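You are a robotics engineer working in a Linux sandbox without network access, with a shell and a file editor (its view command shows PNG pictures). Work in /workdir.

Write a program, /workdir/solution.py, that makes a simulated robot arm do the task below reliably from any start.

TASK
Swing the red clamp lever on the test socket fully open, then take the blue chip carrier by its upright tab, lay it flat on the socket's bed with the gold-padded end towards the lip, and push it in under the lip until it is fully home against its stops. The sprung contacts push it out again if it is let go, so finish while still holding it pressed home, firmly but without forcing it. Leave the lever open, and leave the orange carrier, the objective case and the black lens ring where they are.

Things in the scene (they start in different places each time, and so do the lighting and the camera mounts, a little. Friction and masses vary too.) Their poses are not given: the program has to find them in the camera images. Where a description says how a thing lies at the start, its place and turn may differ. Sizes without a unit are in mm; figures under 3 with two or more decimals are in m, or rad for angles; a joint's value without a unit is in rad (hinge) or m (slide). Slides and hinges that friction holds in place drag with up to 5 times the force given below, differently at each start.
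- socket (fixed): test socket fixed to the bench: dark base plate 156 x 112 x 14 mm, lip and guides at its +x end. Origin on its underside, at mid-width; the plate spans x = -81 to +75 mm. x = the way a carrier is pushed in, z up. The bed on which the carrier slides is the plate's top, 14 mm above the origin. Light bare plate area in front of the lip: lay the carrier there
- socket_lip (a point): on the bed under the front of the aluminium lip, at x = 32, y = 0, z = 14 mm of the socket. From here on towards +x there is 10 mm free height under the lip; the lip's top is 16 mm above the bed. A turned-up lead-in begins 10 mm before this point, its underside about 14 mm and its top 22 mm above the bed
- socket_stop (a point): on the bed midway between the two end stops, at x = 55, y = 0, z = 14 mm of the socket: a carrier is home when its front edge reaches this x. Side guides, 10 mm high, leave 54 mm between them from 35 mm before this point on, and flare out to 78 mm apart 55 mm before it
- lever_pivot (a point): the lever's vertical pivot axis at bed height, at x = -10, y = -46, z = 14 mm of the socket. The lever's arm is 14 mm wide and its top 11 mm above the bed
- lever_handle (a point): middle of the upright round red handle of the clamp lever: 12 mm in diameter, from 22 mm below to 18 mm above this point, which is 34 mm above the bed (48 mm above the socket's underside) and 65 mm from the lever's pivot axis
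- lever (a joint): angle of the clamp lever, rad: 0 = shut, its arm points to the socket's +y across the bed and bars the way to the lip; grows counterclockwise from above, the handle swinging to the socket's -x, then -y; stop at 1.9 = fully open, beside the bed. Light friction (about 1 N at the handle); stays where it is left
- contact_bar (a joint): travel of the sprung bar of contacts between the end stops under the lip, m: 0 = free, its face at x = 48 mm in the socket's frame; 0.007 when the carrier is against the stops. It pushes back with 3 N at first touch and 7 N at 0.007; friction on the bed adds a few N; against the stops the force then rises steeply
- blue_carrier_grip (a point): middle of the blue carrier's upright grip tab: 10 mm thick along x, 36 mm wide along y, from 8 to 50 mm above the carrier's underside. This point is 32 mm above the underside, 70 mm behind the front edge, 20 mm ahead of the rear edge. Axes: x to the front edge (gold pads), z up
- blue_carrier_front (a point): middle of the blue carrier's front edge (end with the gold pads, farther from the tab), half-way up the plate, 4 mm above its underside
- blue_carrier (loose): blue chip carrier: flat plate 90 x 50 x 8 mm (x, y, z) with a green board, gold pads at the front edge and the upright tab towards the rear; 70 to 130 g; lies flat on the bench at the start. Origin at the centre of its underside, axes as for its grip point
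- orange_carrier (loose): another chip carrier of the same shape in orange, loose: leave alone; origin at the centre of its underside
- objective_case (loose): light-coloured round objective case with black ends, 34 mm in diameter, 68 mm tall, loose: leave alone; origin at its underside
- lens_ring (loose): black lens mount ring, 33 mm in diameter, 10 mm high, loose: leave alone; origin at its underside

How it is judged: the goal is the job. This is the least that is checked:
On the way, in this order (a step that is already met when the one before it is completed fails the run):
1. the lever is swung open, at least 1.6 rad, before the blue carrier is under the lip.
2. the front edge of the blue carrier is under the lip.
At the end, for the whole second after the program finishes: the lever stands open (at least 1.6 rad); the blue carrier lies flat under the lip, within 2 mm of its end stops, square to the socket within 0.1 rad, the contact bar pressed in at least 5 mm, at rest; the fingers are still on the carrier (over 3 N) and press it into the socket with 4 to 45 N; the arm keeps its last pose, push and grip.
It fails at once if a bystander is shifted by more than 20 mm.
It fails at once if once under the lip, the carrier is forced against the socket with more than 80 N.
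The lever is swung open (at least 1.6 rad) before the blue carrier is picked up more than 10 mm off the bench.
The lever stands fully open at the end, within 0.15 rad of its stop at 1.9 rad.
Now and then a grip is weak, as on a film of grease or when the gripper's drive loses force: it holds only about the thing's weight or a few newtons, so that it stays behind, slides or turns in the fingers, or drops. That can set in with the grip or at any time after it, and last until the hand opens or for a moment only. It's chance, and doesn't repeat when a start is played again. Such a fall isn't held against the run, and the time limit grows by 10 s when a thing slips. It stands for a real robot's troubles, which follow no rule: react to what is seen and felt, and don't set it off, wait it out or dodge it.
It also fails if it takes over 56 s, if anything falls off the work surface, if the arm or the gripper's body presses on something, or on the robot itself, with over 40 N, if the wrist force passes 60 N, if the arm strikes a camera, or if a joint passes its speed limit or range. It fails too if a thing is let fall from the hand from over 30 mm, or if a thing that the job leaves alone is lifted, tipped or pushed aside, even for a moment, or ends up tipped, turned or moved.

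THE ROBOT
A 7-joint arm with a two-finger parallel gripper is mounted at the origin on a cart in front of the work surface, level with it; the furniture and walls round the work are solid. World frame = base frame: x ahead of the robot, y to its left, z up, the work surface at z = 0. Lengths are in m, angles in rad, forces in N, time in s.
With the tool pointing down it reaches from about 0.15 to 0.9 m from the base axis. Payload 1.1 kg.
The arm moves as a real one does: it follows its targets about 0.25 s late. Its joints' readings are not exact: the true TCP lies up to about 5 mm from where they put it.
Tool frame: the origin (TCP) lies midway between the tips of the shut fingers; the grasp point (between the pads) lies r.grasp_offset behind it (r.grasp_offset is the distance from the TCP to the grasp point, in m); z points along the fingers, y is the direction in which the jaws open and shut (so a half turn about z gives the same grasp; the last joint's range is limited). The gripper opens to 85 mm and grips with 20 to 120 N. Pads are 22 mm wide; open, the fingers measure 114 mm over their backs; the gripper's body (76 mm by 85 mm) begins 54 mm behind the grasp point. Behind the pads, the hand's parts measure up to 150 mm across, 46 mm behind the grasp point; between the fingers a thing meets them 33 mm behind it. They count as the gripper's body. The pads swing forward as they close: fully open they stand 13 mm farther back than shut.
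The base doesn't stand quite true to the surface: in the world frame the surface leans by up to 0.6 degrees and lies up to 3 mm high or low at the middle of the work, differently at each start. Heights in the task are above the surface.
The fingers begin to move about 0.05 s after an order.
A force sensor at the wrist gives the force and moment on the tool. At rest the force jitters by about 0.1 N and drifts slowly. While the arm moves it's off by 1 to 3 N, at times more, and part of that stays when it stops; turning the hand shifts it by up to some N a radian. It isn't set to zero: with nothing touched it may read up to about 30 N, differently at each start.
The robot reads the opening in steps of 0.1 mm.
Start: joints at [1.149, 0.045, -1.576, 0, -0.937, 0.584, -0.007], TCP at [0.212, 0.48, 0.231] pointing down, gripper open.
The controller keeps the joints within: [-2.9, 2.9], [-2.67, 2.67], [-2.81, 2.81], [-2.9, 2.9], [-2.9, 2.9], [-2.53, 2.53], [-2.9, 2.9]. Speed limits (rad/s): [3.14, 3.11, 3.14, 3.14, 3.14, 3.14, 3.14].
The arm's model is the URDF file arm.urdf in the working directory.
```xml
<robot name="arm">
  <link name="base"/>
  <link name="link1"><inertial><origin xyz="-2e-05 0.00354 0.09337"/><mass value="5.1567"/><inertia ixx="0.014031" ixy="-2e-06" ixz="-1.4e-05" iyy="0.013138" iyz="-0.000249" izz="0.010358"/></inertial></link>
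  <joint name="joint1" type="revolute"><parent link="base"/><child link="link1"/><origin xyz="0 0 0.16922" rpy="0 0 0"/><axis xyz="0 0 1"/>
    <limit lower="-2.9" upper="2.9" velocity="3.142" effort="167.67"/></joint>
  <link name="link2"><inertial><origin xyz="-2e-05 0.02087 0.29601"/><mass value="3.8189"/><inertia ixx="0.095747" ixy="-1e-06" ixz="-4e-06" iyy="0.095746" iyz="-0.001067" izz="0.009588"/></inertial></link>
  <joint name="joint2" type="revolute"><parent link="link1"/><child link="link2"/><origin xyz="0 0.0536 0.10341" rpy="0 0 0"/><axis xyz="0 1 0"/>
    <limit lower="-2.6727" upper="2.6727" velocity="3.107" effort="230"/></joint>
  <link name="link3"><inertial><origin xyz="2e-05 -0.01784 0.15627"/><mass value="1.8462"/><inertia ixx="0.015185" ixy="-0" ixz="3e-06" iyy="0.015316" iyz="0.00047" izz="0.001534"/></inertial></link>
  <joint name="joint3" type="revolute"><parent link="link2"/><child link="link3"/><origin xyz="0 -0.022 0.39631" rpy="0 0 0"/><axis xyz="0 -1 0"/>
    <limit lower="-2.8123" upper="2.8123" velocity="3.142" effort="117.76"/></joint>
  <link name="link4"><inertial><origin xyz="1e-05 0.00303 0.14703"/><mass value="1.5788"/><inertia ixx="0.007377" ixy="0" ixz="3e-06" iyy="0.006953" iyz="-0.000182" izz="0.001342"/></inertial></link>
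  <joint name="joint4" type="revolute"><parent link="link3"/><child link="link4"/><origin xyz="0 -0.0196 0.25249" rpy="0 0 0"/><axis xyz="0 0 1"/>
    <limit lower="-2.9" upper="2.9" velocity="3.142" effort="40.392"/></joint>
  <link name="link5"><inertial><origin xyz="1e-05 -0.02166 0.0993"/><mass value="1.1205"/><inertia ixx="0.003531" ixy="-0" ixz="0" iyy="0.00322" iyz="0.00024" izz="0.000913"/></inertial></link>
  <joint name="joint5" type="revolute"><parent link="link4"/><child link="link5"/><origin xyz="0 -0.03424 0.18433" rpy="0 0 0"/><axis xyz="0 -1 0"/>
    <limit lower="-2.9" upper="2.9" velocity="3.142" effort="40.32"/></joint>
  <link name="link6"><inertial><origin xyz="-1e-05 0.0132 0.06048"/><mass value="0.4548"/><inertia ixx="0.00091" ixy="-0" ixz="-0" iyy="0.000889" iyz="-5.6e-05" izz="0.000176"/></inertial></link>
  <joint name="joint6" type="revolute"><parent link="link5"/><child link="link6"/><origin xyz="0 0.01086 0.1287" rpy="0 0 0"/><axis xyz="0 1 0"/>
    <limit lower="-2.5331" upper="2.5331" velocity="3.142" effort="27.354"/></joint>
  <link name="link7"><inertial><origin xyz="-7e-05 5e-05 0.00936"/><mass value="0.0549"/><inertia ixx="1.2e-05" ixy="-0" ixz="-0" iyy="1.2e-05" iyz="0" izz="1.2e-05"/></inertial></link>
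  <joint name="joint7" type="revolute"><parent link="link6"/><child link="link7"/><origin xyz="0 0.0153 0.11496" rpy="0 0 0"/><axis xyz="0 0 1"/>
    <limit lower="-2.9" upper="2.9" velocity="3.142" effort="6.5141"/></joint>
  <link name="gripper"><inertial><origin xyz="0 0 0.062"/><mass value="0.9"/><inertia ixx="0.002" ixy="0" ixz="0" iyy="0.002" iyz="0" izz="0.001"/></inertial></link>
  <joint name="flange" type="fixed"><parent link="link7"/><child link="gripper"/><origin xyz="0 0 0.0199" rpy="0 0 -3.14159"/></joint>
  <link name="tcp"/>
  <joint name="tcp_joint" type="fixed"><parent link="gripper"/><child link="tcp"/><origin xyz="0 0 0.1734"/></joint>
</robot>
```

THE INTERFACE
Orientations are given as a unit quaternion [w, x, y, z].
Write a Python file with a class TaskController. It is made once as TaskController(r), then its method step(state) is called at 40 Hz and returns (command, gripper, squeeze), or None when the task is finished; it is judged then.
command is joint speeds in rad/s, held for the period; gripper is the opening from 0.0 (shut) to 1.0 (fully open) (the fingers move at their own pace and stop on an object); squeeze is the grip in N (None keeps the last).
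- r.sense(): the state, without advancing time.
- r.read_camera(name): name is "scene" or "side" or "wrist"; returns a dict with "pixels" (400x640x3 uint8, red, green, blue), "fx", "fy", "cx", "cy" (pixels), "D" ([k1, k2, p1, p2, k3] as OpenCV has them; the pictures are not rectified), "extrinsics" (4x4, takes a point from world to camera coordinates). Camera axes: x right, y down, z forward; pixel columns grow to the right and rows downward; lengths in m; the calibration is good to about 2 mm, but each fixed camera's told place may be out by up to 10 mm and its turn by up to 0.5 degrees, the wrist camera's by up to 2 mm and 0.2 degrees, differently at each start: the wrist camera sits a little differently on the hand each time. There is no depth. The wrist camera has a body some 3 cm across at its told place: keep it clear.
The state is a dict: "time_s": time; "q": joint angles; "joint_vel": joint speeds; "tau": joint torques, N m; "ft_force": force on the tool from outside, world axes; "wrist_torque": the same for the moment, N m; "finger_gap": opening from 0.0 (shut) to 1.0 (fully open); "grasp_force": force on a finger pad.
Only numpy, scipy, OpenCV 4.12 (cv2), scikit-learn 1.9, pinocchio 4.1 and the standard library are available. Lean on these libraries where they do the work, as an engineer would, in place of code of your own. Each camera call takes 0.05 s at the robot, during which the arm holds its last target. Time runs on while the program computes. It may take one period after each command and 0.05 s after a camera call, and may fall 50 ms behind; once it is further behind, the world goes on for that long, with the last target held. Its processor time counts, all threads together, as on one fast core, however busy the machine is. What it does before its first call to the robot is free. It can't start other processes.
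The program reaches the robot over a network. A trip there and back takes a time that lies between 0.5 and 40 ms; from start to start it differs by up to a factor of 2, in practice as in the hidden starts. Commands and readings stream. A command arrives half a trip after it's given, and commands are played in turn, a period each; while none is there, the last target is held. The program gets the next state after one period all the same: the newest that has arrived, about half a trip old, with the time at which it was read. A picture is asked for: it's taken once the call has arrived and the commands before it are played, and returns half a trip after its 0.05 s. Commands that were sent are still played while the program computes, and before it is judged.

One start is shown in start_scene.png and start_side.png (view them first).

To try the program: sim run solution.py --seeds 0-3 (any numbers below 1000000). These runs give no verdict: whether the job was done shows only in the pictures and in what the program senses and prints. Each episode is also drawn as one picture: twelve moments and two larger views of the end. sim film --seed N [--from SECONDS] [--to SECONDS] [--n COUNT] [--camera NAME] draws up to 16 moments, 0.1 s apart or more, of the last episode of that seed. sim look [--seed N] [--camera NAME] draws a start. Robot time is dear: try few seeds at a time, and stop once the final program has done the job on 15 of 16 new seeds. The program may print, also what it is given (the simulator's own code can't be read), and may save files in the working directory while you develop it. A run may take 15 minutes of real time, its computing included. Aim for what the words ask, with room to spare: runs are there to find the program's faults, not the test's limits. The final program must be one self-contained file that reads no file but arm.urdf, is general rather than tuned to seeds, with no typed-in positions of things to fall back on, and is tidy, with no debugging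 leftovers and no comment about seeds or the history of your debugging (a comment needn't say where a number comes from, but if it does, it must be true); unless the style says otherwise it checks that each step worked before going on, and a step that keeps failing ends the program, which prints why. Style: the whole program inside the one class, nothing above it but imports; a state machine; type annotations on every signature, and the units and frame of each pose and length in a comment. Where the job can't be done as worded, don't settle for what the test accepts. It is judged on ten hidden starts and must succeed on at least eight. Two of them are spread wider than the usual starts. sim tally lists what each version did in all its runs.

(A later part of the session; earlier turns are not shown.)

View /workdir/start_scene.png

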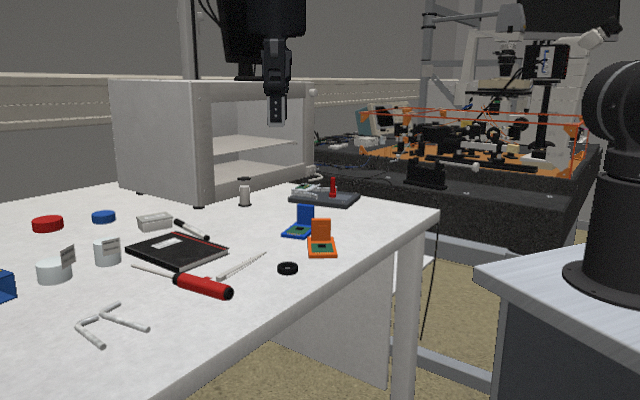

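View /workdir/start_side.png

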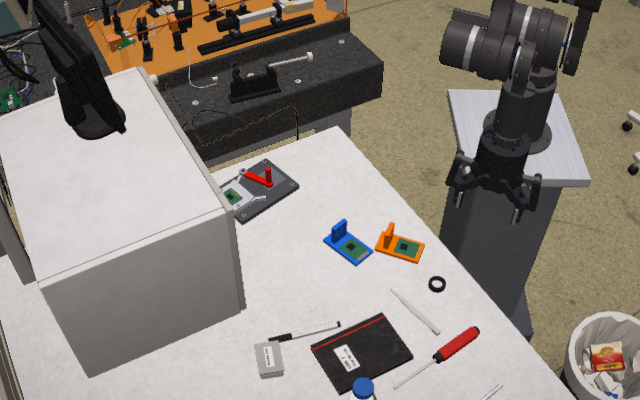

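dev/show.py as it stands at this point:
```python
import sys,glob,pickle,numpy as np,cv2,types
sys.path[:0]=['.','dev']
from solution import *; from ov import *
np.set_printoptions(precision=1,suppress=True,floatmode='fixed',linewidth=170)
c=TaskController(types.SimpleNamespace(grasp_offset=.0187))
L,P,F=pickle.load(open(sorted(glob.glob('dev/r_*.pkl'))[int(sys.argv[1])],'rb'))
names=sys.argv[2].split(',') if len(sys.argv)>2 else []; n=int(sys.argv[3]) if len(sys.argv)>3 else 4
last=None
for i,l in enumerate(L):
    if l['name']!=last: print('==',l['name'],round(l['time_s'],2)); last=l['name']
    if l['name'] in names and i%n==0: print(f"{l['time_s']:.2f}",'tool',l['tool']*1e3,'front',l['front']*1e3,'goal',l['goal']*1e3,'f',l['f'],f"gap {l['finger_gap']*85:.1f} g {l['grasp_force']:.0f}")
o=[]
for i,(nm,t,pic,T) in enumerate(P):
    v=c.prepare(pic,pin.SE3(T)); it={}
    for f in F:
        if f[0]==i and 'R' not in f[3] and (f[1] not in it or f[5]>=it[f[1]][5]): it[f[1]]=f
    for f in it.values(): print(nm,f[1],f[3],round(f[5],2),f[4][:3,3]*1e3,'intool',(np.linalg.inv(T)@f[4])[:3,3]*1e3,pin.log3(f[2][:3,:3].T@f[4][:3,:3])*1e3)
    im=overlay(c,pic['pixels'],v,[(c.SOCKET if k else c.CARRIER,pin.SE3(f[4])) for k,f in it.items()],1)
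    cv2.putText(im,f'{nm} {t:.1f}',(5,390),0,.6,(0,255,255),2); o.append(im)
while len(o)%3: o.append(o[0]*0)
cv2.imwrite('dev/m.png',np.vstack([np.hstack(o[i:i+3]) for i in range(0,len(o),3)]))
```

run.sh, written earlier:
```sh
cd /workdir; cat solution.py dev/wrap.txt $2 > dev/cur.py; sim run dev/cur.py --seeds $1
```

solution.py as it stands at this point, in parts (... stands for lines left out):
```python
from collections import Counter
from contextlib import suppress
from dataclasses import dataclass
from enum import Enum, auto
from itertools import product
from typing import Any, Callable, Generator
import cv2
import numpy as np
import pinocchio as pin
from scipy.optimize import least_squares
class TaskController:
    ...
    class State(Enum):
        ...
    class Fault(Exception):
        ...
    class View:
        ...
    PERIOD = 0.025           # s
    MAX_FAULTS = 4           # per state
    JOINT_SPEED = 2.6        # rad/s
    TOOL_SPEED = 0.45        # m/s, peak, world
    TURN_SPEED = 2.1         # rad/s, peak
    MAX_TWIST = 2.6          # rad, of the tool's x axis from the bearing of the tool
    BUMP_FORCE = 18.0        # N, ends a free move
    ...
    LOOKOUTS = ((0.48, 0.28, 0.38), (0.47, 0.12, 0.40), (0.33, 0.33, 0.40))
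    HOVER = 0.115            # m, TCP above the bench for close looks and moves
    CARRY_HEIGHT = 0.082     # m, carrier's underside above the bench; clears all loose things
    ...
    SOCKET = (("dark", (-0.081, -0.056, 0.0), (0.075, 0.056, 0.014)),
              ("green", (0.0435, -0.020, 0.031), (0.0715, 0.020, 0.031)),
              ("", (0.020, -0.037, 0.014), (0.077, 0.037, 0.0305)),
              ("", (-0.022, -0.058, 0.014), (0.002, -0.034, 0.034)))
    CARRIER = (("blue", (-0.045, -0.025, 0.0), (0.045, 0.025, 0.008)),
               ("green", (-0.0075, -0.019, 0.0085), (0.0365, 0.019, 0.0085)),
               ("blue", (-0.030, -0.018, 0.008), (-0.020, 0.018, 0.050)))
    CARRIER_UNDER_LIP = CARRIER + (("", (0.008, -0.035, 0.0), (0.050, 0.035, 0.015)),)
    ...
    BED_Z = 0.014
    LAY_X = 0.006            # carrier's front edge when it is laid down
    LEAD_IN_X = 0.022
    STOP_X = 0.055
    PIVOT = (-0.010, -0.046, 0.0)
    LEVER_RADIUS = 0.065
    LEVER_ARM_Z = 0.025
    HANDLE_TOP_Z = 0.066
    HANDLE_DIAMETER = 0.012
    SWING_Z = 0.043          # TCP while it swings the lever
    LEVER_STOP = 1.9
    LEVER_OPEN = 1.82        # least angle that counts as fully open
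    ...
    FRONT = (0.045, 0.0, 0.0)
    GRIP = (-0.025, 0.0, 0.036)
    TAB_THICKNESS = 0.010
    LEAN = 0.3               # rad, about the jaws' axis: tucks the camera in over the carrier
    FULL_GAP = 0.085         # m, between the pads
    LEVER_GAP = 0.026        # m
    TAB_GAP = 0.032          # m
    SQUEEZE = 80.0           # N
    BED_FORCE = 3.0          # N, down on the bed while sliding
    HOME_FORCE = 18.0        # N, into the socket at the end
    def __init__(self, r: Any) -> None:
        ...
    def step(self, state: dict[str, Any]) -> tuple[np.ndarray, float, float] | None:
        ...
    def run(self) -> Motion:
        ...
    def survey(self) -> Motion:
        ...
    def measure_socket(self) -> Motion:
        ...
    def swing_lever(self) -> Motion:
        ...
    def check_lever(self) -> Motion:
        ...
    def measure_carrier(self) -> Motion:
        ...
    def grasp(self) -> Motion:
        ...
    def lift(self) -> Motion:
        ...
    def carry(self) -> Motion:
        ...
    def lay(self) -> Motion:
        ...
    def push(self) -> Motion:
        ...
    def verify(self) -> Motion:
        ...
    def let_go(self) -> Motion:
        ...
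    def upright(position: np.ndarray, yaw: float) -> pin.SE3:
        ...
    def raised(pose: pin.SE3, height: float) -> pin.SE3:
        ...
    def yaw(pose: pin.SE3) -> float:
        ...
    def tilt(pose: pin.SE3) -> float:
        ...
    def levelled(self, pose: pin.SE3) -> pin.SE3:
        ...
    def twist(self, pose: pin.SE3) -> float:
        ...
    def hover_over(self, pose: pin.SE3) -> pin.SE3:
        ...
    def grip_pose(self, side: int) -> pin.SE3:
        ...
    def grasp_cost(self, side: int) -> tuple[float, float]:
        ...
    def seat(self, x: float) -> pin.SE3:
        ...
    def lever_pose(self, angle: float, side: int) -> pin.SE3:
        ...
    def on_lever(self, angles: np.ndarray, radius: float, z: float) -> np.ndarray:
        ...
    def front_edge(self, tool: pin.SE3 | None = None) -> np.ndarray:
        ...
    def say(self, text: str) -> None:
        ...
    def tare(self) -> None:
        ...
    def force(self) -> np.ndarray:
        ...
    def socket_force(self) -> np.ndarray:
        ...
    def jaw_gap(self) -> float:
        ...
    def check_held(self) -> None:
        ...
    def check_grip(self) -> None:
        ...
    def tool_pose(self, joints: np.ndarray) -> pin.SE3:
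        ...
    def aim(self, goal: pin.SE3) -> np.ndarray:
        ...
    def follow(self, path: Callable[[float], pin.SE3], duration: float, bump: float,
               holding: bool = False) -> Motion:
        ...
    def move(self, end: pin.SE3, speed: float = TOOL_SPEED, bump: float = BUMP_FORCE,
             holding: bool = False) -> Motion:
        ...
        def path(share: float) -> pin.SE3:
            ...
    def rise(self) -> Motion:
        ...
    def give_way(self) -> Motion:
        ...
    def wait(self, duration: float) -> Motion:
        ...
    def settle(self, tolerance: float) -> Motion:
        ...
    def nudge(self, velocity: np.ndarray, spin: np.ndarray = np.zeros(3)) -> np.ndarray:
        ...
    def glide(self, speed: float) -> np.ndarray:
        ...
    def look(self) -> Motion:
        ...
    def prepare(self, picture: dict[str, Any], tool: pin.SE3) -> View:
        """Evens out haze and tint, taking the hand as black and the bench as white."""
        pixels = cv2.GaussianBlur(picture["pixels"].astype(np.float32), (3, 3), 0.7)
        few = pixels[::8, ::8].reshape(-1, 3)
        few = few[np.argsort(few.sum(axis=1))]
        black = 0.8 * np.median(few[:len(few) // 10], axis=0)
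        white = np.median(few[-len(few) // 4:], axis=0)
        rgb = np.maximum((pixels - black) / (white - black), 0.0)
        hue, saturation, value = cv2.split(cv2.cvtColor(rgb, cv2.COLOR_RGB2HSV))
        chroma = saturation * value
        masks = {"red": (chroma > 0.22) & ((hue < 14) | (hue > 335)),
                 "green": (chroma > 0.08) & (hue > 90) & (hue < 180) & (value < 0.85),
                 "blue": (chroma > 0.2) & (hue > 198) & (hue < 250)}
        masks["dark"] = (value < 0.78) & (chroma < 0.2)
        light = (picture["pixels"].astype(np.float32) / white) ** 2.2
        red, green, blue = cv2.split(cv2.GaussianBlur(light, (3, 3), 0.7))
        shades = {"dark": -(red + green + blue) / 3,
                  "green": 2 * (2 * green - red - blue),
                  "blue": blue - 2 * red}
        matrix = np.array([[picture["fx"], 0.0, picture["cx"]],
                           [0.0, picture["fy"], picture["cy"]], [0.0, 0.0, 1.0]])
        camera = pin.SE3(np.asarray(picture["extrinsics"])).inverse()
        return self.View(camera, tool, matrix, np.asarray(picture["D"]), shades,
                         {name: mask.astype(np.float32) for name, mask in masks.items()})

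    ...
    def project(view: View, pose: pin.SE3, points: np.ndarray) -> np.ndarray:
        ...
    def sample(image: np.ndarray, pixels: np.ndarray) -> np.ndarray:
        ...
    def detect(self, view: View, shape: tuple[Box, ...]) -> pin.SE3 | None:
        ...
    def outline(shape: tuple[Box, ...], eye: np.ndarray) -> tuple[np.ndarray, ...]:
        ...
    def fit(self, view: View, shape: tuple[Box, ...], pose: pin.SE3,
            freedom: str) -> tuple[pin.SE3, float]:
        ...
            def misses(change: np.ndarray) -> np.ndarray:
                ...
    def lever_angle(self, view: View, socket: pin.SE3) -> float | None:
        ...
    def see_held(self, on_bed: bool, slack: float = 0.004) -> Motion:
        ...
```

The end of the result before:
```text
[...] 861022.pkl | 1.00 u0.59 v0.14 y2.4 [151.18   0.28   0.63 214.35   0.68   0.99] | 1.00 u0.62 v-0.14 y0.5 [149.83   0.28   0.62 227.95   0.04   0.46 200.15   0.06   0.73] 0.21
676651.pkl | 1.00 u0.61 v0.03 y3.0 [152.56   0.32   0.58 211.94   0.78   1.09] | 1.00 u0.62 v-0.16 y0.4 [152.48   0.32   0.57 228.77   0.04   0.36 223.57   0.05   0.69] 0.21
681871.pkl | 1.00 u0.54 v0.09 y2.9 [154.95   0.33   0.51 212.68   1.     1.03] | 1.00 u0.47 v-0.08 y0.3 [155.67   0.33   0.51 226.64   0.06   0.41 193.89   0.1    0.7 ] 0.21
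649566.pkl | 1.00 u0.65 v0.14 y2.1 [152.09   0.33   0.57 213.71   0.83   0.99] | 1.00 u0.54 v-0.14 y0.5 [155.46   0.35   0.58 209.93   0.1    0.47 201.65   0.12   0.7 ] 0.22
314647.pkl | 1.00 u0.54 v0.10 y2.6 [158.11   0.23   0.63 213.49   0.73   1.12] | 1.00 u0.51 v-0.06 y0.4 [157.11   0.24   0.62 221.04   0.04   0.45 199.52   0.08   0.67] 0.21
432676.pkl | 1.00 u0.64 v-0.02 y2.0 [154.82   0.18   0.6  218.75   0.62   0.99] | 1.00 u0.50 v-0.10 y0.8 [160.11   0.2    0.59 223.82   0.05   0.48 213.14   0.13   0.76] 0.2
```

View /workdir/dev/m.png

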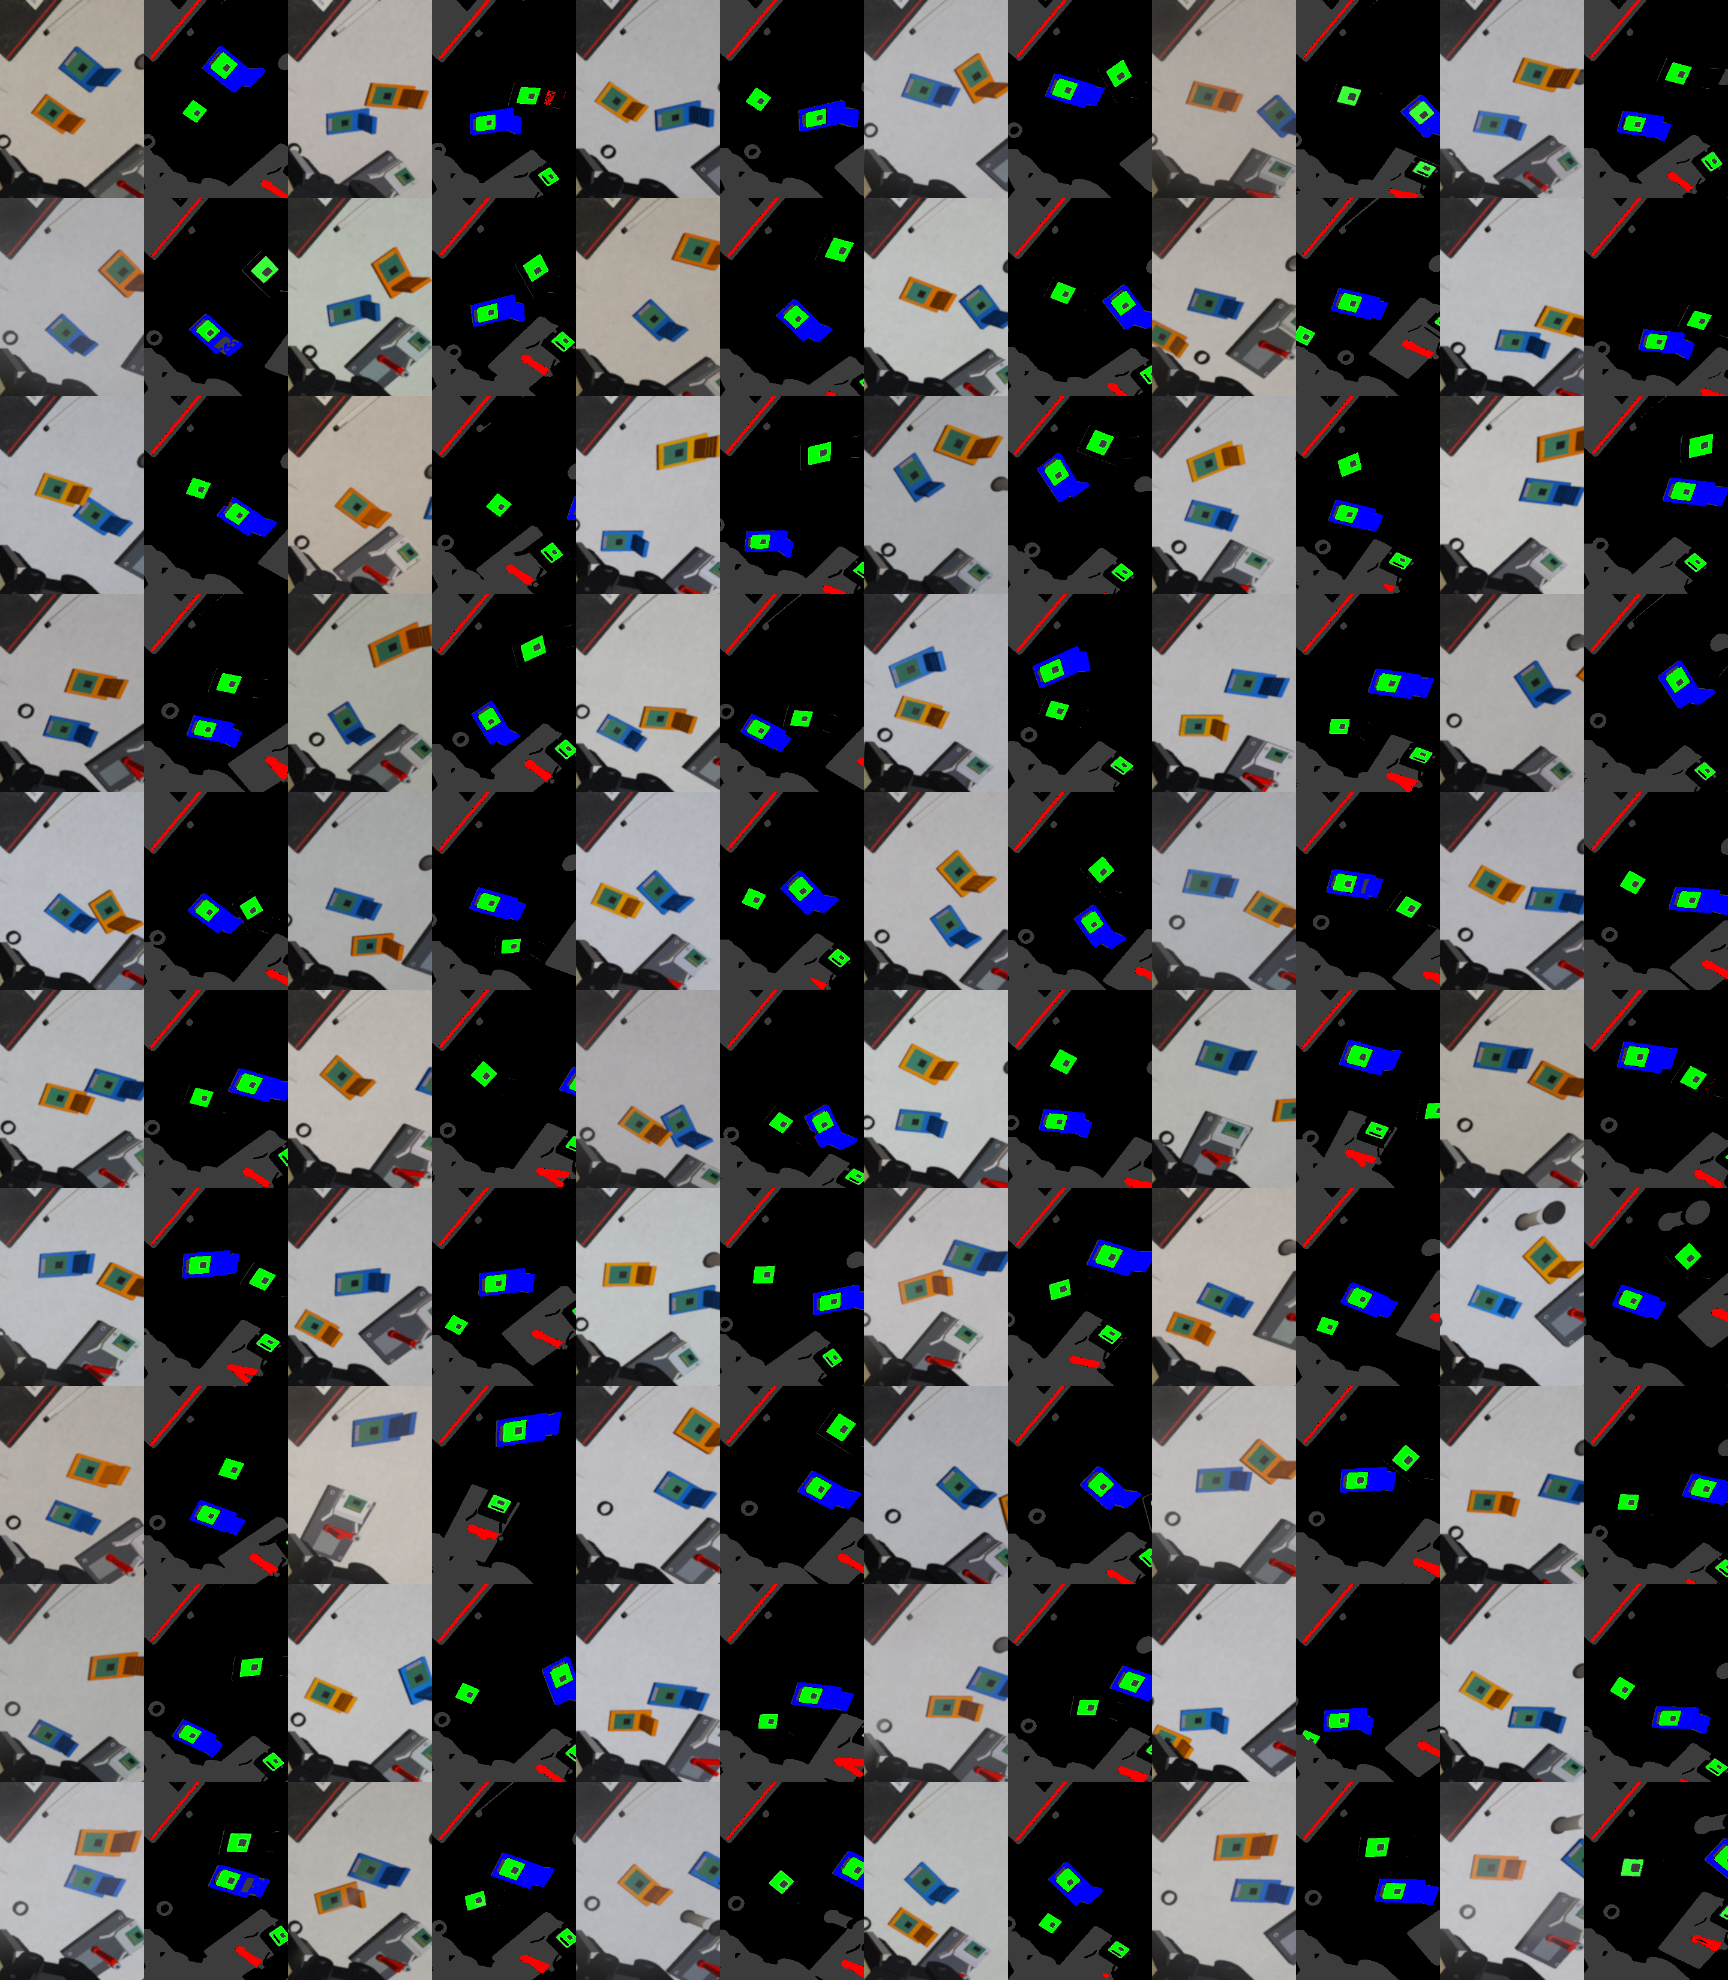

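```bash
cd /workdir; sed -i 's/"blue": (chroma > 0.2)/"blue": (chroma > 0.17)/' solution.py
cat > dev/mk.sh <<'E'
cat > /workdir/dev/inj.txt <<EOF

_B2=TaskController
class TaskController(_B2):
    t0=None
    def step(self,st):
        o=super().step(st)
        if self.t0 is None and self.name=='$1': self.t0=st['time_s']+$2
        if o is not None and self.t0 is not None and 0<st['time_s']-self.t0<$3: return o[0],0.011/0.085,o[2]
        return o
EOF
E
bash dev/mk.sh carry 1.25 0.5; bash dev/run.sh 14 dev/inj.txt; python3 dev/show.py -1 >/dev/null; cp dev/m.png dev/m0.png
bash dev/mk.sh carry 1.6 0.5; bash dev/run.sh 16 dev/inj.txt;  python3 dev/show.py -1 >/dev/null; cp dev/m.png dev/m1.png
bash dev/mk.sh push 4.5 0.5; bash dev/run.sh 53 dev/inj.txt;  python3 dev/show.py -1 let_go,push 8
```

```text
seed 14: ran (39.73 s, 1.23 s of it while the program computed)
  peaks (forces smoothed over 0.04 s; joint_speed as a share of its limit): {'wrist_N': 22.25, 'joint_speed': 0.79}
  printed:
    [  3.7 s] socket at [ 0.482   0.1637 -0.0029] m, lever at 0.22 rad
    [ 11.3 s] lever open at 1.90 rad
    [ 12.7 s] carrier at [ 0.5608  0.3062 -0.0018] m, tilt 0.00 rad
    [ 18.1 s] CARRY failed: the jaws are not on the tab (gap 2.7 mm)
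    [ 22.4 s] carrier at [0.4351 0.1738 0.0157] m, tilt 0.19 rad
    [ 30.6 s] laid down, front edge at [ 0.0069 -0.0004  0.0162] m in the socket
    [ 38.4 s] home: front edge at x = 0.0549 m, pressed with 17.0 N
seed 14 drawn, picture: /workdir/pics/film_12_14.png
1 run
seed 16: ran (39.85 s, 1.18 s of it while the program computed)
  peaks (forces smoothed over 0.04 s; joint_speed as a share of its limit): {'wrist_N': 23.53, 'joint_speed': 0.64}
  printed:
    [  4.0 s] socket at [0.6218 0.2084 0.0008] m, lever at 0.13 rad
    [ 11.7 s] lever open at 1.90 rad
    [ 13.2 s] carrier at [0.4297 0.3153 0.0017] m, tilt 0.00 rad
    [ 19.3 s] CARRY failed: the jaws are not on the tab (gap 0.0 mm)
    [ 23.6 s] carrier at [0.5829 0.1703 0.0158] m, tilt 0.00 rad
    [ 30.9 s] laid down, front edge at [ 0.0066 -0.0004  0.016 ] m in the socket
    [ 38.5 s] home: front edge at x = 0.0549 m, pressed with 17.5 N
seed 16 drawn, picture: /workdir/pics/film_13_16.png
1 run
seed 53: ran (37.5 s, 1.03 s of it while the program computed)
  peaks (forces smoothed over 0.04 s; joint_speed as a share of its limit): {'wrist_N': 22.02, 'joint_speed': 0.79}
  printed:
    [  3.8 s] socket at [ 0.3896  0.3272 -0.0014] m, lever at 0.03 rad
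    [ 11.4 s] lever open at 1.91 rad
    [ 12.9 s] carrier at [ 0.5123  0.4852 -0.0019] m, tilt 0.00 rad
    [ 21.5 s] laid down, front edge at [0.0071 0.0003 0.0165] m in the socket
    [ 26.1 s] PUSH failed: the grip is weak (3.0 N)
    [ 28.9 s] carrier at [0.3888 0.3238 0.0131] m, tilt 0.00 rad
    [ 36.2 s] home: front edge at x = 0.0549 m, pressed with 17.1 N
seed 53 drawn, picture: /workdir/pics/film_14_53.png
1 run
== survey 0.0
== measure_socket 1.73
== swing_lever 3.73
== check_lever 10.12
== measure_carrier 11.32
== grasp 12.83
== lift 15.53
== carry 16.48
== lay 19.51
== push 21.52
21.60 tool [-63.5  -6.3  34.4] front [ 7.2  0.0 16.5] goal [ 7.2 -0.0 17.0] f [-0.4  0.1  4.6] gap 9.0 g 80
21.80 tool [-63.9  -6.6  34.4] front [ 6.8 -0.4 16.5] goal [ 9.6 -0.0 17.0] f [-0.0 -0.3  0.1] gap 9.0 g 79
22.00 tool [-63.6  -7.1  34.3] front [ 7.0 -0.8 16.1] goal [12.0  0.0 17.1] f [-0.8 -0.1  3.0] gap 9.0 g 79
22.20 tool [-60.0  -6.9  34.8] front [10.6 -0.6 16.7] goal [14.4  0.0 17.0] f [ 0.0 -0.2  0.0] gap 9.0 g 79
22.40 tool [-56.6  -6.8  35.4] front [14.0 -0.5 17.5] goal [16.8 -0.0 16.9] f [ 0.1 -0.6  0.3] gap 9.0 g 79
22.60 tool [-54.1  -6.4  35.4] front [16.6 -0.1 17.5] goal [19.2 -0.0 16.7] f [ 0.1 -0.2  0.4] gap 9.0 g 79
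22.80 tool [-51.7  -6.3  35.3] front [19.0 -0.0 17.4] goal [21.6 -0.0 16.6] f [ 0.1 -0.2  0.2] gap 9.0 g 79
23.00 tool [-49.3  -6.2  35.2] front [21.4  0.0 17.3] goal [24.0 -0.0 16.4] f [-0.0 -0.2  0.3] gap 9.0 g 79
23.20 tool [-46.9  -6.2  35.1] front [23.8  0.1 17.1] goal [26.4 -0.0 16.3] f [-0.1 -0.2  0.3] gap 9.0 g 79
23.40 tool [-44.5  -6.1  34.9] front [26.2  0.2 16.9] goal [28.8 -0.0 16.2] f [-0.0 -0.6  0.4] gap 9.0 g 79
23.60 tool [-42.1  -5.9  34.8] front [28.5  0.3 16.8] goal [31.2  0.0 16.0] f [ 0.0 -0.3  0.1] gap 9.0 g 79
23.80 tool [-39.7  -5.8  34.7] front [30.9  0.4 16.7] goal [33.6  0.0 15.9] f [ 0.6 -0.4  0.3] gap 9.0 g 79
24.00 tool [-37.4  -5.8  34.5] front [33.2  0.5 16.5] goal [36.0  0.0 15.8] f [ 0.1 -0.5  0.2] gap 9.0 g 79
24.20 tool [-35.0  -5.6  34.3] front [35.6  0.6 16.3] goal [38.4  0.0 15.7] f [-0.3 -0.4  0.2] gap 9.0 g 79
24.40 tool [-32.5  -6.0  34.3] front [38.1  0.3 16.3] goal [40.8  0.0 15.5] f [ 0.1 -0.3  0.2] gap 9.0 g 79
24.60 tool [-30.1  -6.1  34.2] front [40.6  0.2 16.2] goal [43.2  0.0 15.4] f [-0.1 -0.2  0.5] gap 9.0 g 79
24.80 tool [-27.6  -6.2  34.2] front [43.0  0.1 16.2] goal [45.6  0.0 15.3] f [ 0.1 -0.4  1.2] gap 9.0 g 79
25.00 tool [-25.2  -6.3  34.2] front [45.4 -0.1 16.2] goal [48.0  0.0 15.3] f [-0.1 -0.3  2.1] gap 9.0 g 79
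25.20 tool [-22.8  -6.4  34.2] front [47.9 -0.1 16.2] goal [50.4  0.0 15.2] f [-0.3 -0.2  2.5] gap 9.0 g 79
25.40 tool [-21.4  -6.8  34.1] front [49.2 -0.5 15.9] goal [52.6  0.0 15.4] f [-4.9  0.7  6.8] gap 9.0 g 80
25.60 tool [-19.7  -7.0  34.2] front [50.9 -0.8 15.9] goal [54.7  0.0 15.6] f [-5.9  0.9  6.8] gap 9.0 g 80
25.80 tool [-18.1  -7.3  34.1] front [52.5 -1.1 15.8] goal [56.5  0.0 15.9] f [-6.8  1.1  6.3] gap 9.0 g 80
26.00 tool [-16.7  -7.5  34.2] front [53.9 -1.3 15.8] goal [58.3  0.0 16.1] f [-7.6  1.5  6.2] gap 9.0 g 80
== let_go 26.12
26.20 tool [-15.5  -7.9  34.1] front [55.1 -1.6 15.7] goal [58.3 -0.0 16.2] f [-1.5  0.8  1.7] gap 11.0 g 4
26.40 tool [-15.2  -8.0  34.0] front [55.4 -1.8 15.7] goal [52.4 -0.5 16.1] f [-3.1  1.9  2.6] gap 11.0 g 5
26.60 tool [-16.0  -8.1  34.1] front [54.5 -1.9 15.7] goal [44.8 -1.1 15.9] f [-1.5  2.4  3.3] gap 9.7 g 14
26.80 tool [-20.3  -8.4  34.2] front [50.3 -2.2 16.1] goal [40.8 -1.5 15.9] f [ 2.8  4.3 -0.7] gap 9.0 g 79
27.00 tool [-24.3  -8.3  34.4] front [46.3 -2.1 16.3] goal [40.7 -1.5 15.9] f [ 6.6  1.8 -2.5] gap 9.0 g 79
27.20 tool [-28.3  -8.2  34.6] front [42.3 -2.0 16.3] goal [40.7 -1.5 15.9] f [ 6.0 -0.3 -2.9] gap 9.0 g 79
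27.40 tool [-28.8  -7.7  34.9] front [41.8 -1.5 16.7] goal [40.7 -1.5 15.9] f [ 6.2 -0.0 -2.1] gap 31.2 g 0
27.60 tool [-29.1  -7.6  34.8] front [41.5 -1.3 16.6] goal [40.7 -1.5 17.7] f [-0.0  0.0 -0.0] gap 32.0 g 0
27.80 tool [-29.6  -7.8  36.3] front [41.0 -1.6 18.1] goal [40.7 -1.5 53.3] f [ 0.2  0.1 -0.1] gap 32.0 g 0
28.00 tool [-31.5  -9.2  59.8] front [39.0 -2.9 41.3] goal [40.7 -1.5 92.7] f [-0.6  0.4  0.1] gap 32.0 g 0
== measure_carrier 28.1
== grasp 28.82
== push 31.42
31.72 tool [-26.9  -7.3  33.9] front [43.6 -1.9 15.9] goal [44.9 -1.7 14.7] f [-0.5  2.3  7.7] gap 9.0 g 80
31.92 tool [-26.3  -7.5  33.8] front [44.1 -2.0 15.8] goal [47.2 -1.4 15.3] f [-4.3  2.8 19.0] gap 9.0 g 82
32.12 tool [-24.6  -7.5  33.9] front [45.8 -2.0 15.8] goal [49.4 -1.2 15.8] f [-3.2  2.2 15.1] gap 9.0 g 81
32.32 tool [-22.6  -7.6  33.8] front [47.8 -2.0 15.7] goal [51.8 -1.1 16.2] f [-3.1  2.1 11.3] gap 9.0 g 81
32.52 tool [-21.7  -7.7  33.9] front [48.7 -2.1 15.5] goal [53.7 -0.7 16.7] f [-6.8  4.9 11.6] gap 9.0 g 81
32.72 tool [-20.3  -7.7  33.9] front [50.1 -2.0 15.4] goal [55.5 -0.3 17.1] f [-7.1  4.9  9.3] gap 9.0 g 81
32.92 tool [-19.1  -7.6  33.9] front [51.2 -2.0 15.4] goal [57.3  0.0 17.5] f [-7.1  3.6  7.7] gap 9.0 g 80
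33.12 tool [-18.0  -7.6  33.9] front [52.4 -1.9 15.4] goal [59.0  0.2 17.8] f [-7.4  3.2  7.0] gap 9.0 g 80
33.32 tool [-16.9  -7.6  33.9] front [53.4 -1.9 15.4] goal [60.7  0.4 18.0] f [-7.9  2.6  6.6] gap 9.0 g 80
33.52 tool [-15.8  -7.5  33.9] front [54.5 -1.9 15.5] goal [62.3  0.5 18.3] f [-8.5  2.7  6.2] gap 9.0 g 80
33.72 tool [-15.6  -7.6  34.1] front [54.7 -2.0 15.4] goal [63.5  0.8 18.7] f [-13.1   3.5  10.6] gap 9.0 g 81
33.92 tool [-15.6  -7.6  34.1] front [54.7 -2.0 15.4] goal [64.0  1.1 19.2] f [-16.1   3.5  12.3] gap 9.0 g 81
34.12 tool [-15.6  -7.5  34.1] front [54.7 -2.0 15.4] goal [64.3  1.4 19.8] f [-16.2   3.4  12.2] gap 9.0 g 81
34.32 tool [-15.6  -7.5  34.1] front [54.7 -2.0 15.4] goal [64.7  1.7 20.4] f [-16.1   3.4  12.1] gap 9.0 g 81
34.52 tool [-15.6  -7.5  34.1] front [54.7 -2.0 15.4] goal [65.0  1.9 21.0] f [-16.1   3.5  12.2] gap 9.0 g 81
34.72 tool [-15.5  -7.5  34.1] front [54.7 -2.0 15.4] goal [65.3  2.2 21.6] f [-17.4   3.4  13.3] gap 9.0 g 81
34.92 tool [-15.4  -7.5  34.4] front [54.9 -1.9 15.7] goal [65.4  2.4 22.0] f [-16.7   1.6   5.8] gap 9.0 g 80
35.12 tool [-15.4  -7.5  34.3] front [54.9 -1.9 15.8] goal [65.8  2.4 22.2] f [-15.3  -0.3   3.7] gap 9.0 g 80
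35.32 tool [-15.4  -7.4  34.3] front [55.0 -1.8 15.8] goal [66.3  2.4 22.3] f [-14.6  -1.7   2.7] gap 9.0 g 79
35.52 tool [-15.4  -7.4  34.2] front [54.9 -1.7 15.8] goal [66.8  2.4 22.4] f [-15.3  -2.3   3.3] gap 9.0 g 79
35.72 tool [-15.4  -7.4  34.2] front [55.0 -1.8 15.8] goal [67.2  2.4 22.5] f [-16.8  -0.8   4.7] gap 9.0 g 80
== verify 35.87
survey True xyzY 1.0 [388.1 329.4  -5.9] intool [-54.6 -87.7 386.3] [ 0.0 -0.0 -2.1]
survey False xyzY 1.0 [516.5 489.5  -9.4] intool [ 137.2 -160.8  390.2] [ 0.0 -0.0 -2.1]
measure_socket True xyzY 0.98 [389.6 327.2  -1.4] intool [  2.5   1.2 117.9] [0.0 0.0 0.0]
check_lever True xyzY 0.92 [389.1 326.5  -1.6] intool [ 79.1 -11.1 135.0] [0.0 0.0 0.2]
measure_carrier False xyzY 1.0 [512.3 485.2  -1.9] intool [-20.5  -8.0 116.1] [ 0.0 -0.0 -1.0]
grasp False xyz 0.56 [512.2 485.5   0.1] intool [-11.2 -25.9  14.9] [ 0.0  0.0 -0.0]
lift False xyz 0.57 [511.5 485.1   8.7] intool [-11.7 -25.9  16.1] [ 0.0  0.0 -0.0]
carry False xyz 0.58 [362.7 299.5  45.0] intool [-11.3 -25.6  15.4] [ 0.0  0.0 -0.0]
measure_carrier False xyzY 0.71 [388.8 323.8  13.1] intool [-12.2  -5.2 101.8] [ 0.0 -0.0 -4.7]
grasp False xy 0.53 [389.8 325.1  14.4] intool [-10.8 -25.4  15.6] [-0.0  0.0  0.0]
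verify False xy 0.53 [397.7 333.1  14.5] intool [-10.8 -25.4  15.6] [-0.0  0.0  0.0]
```

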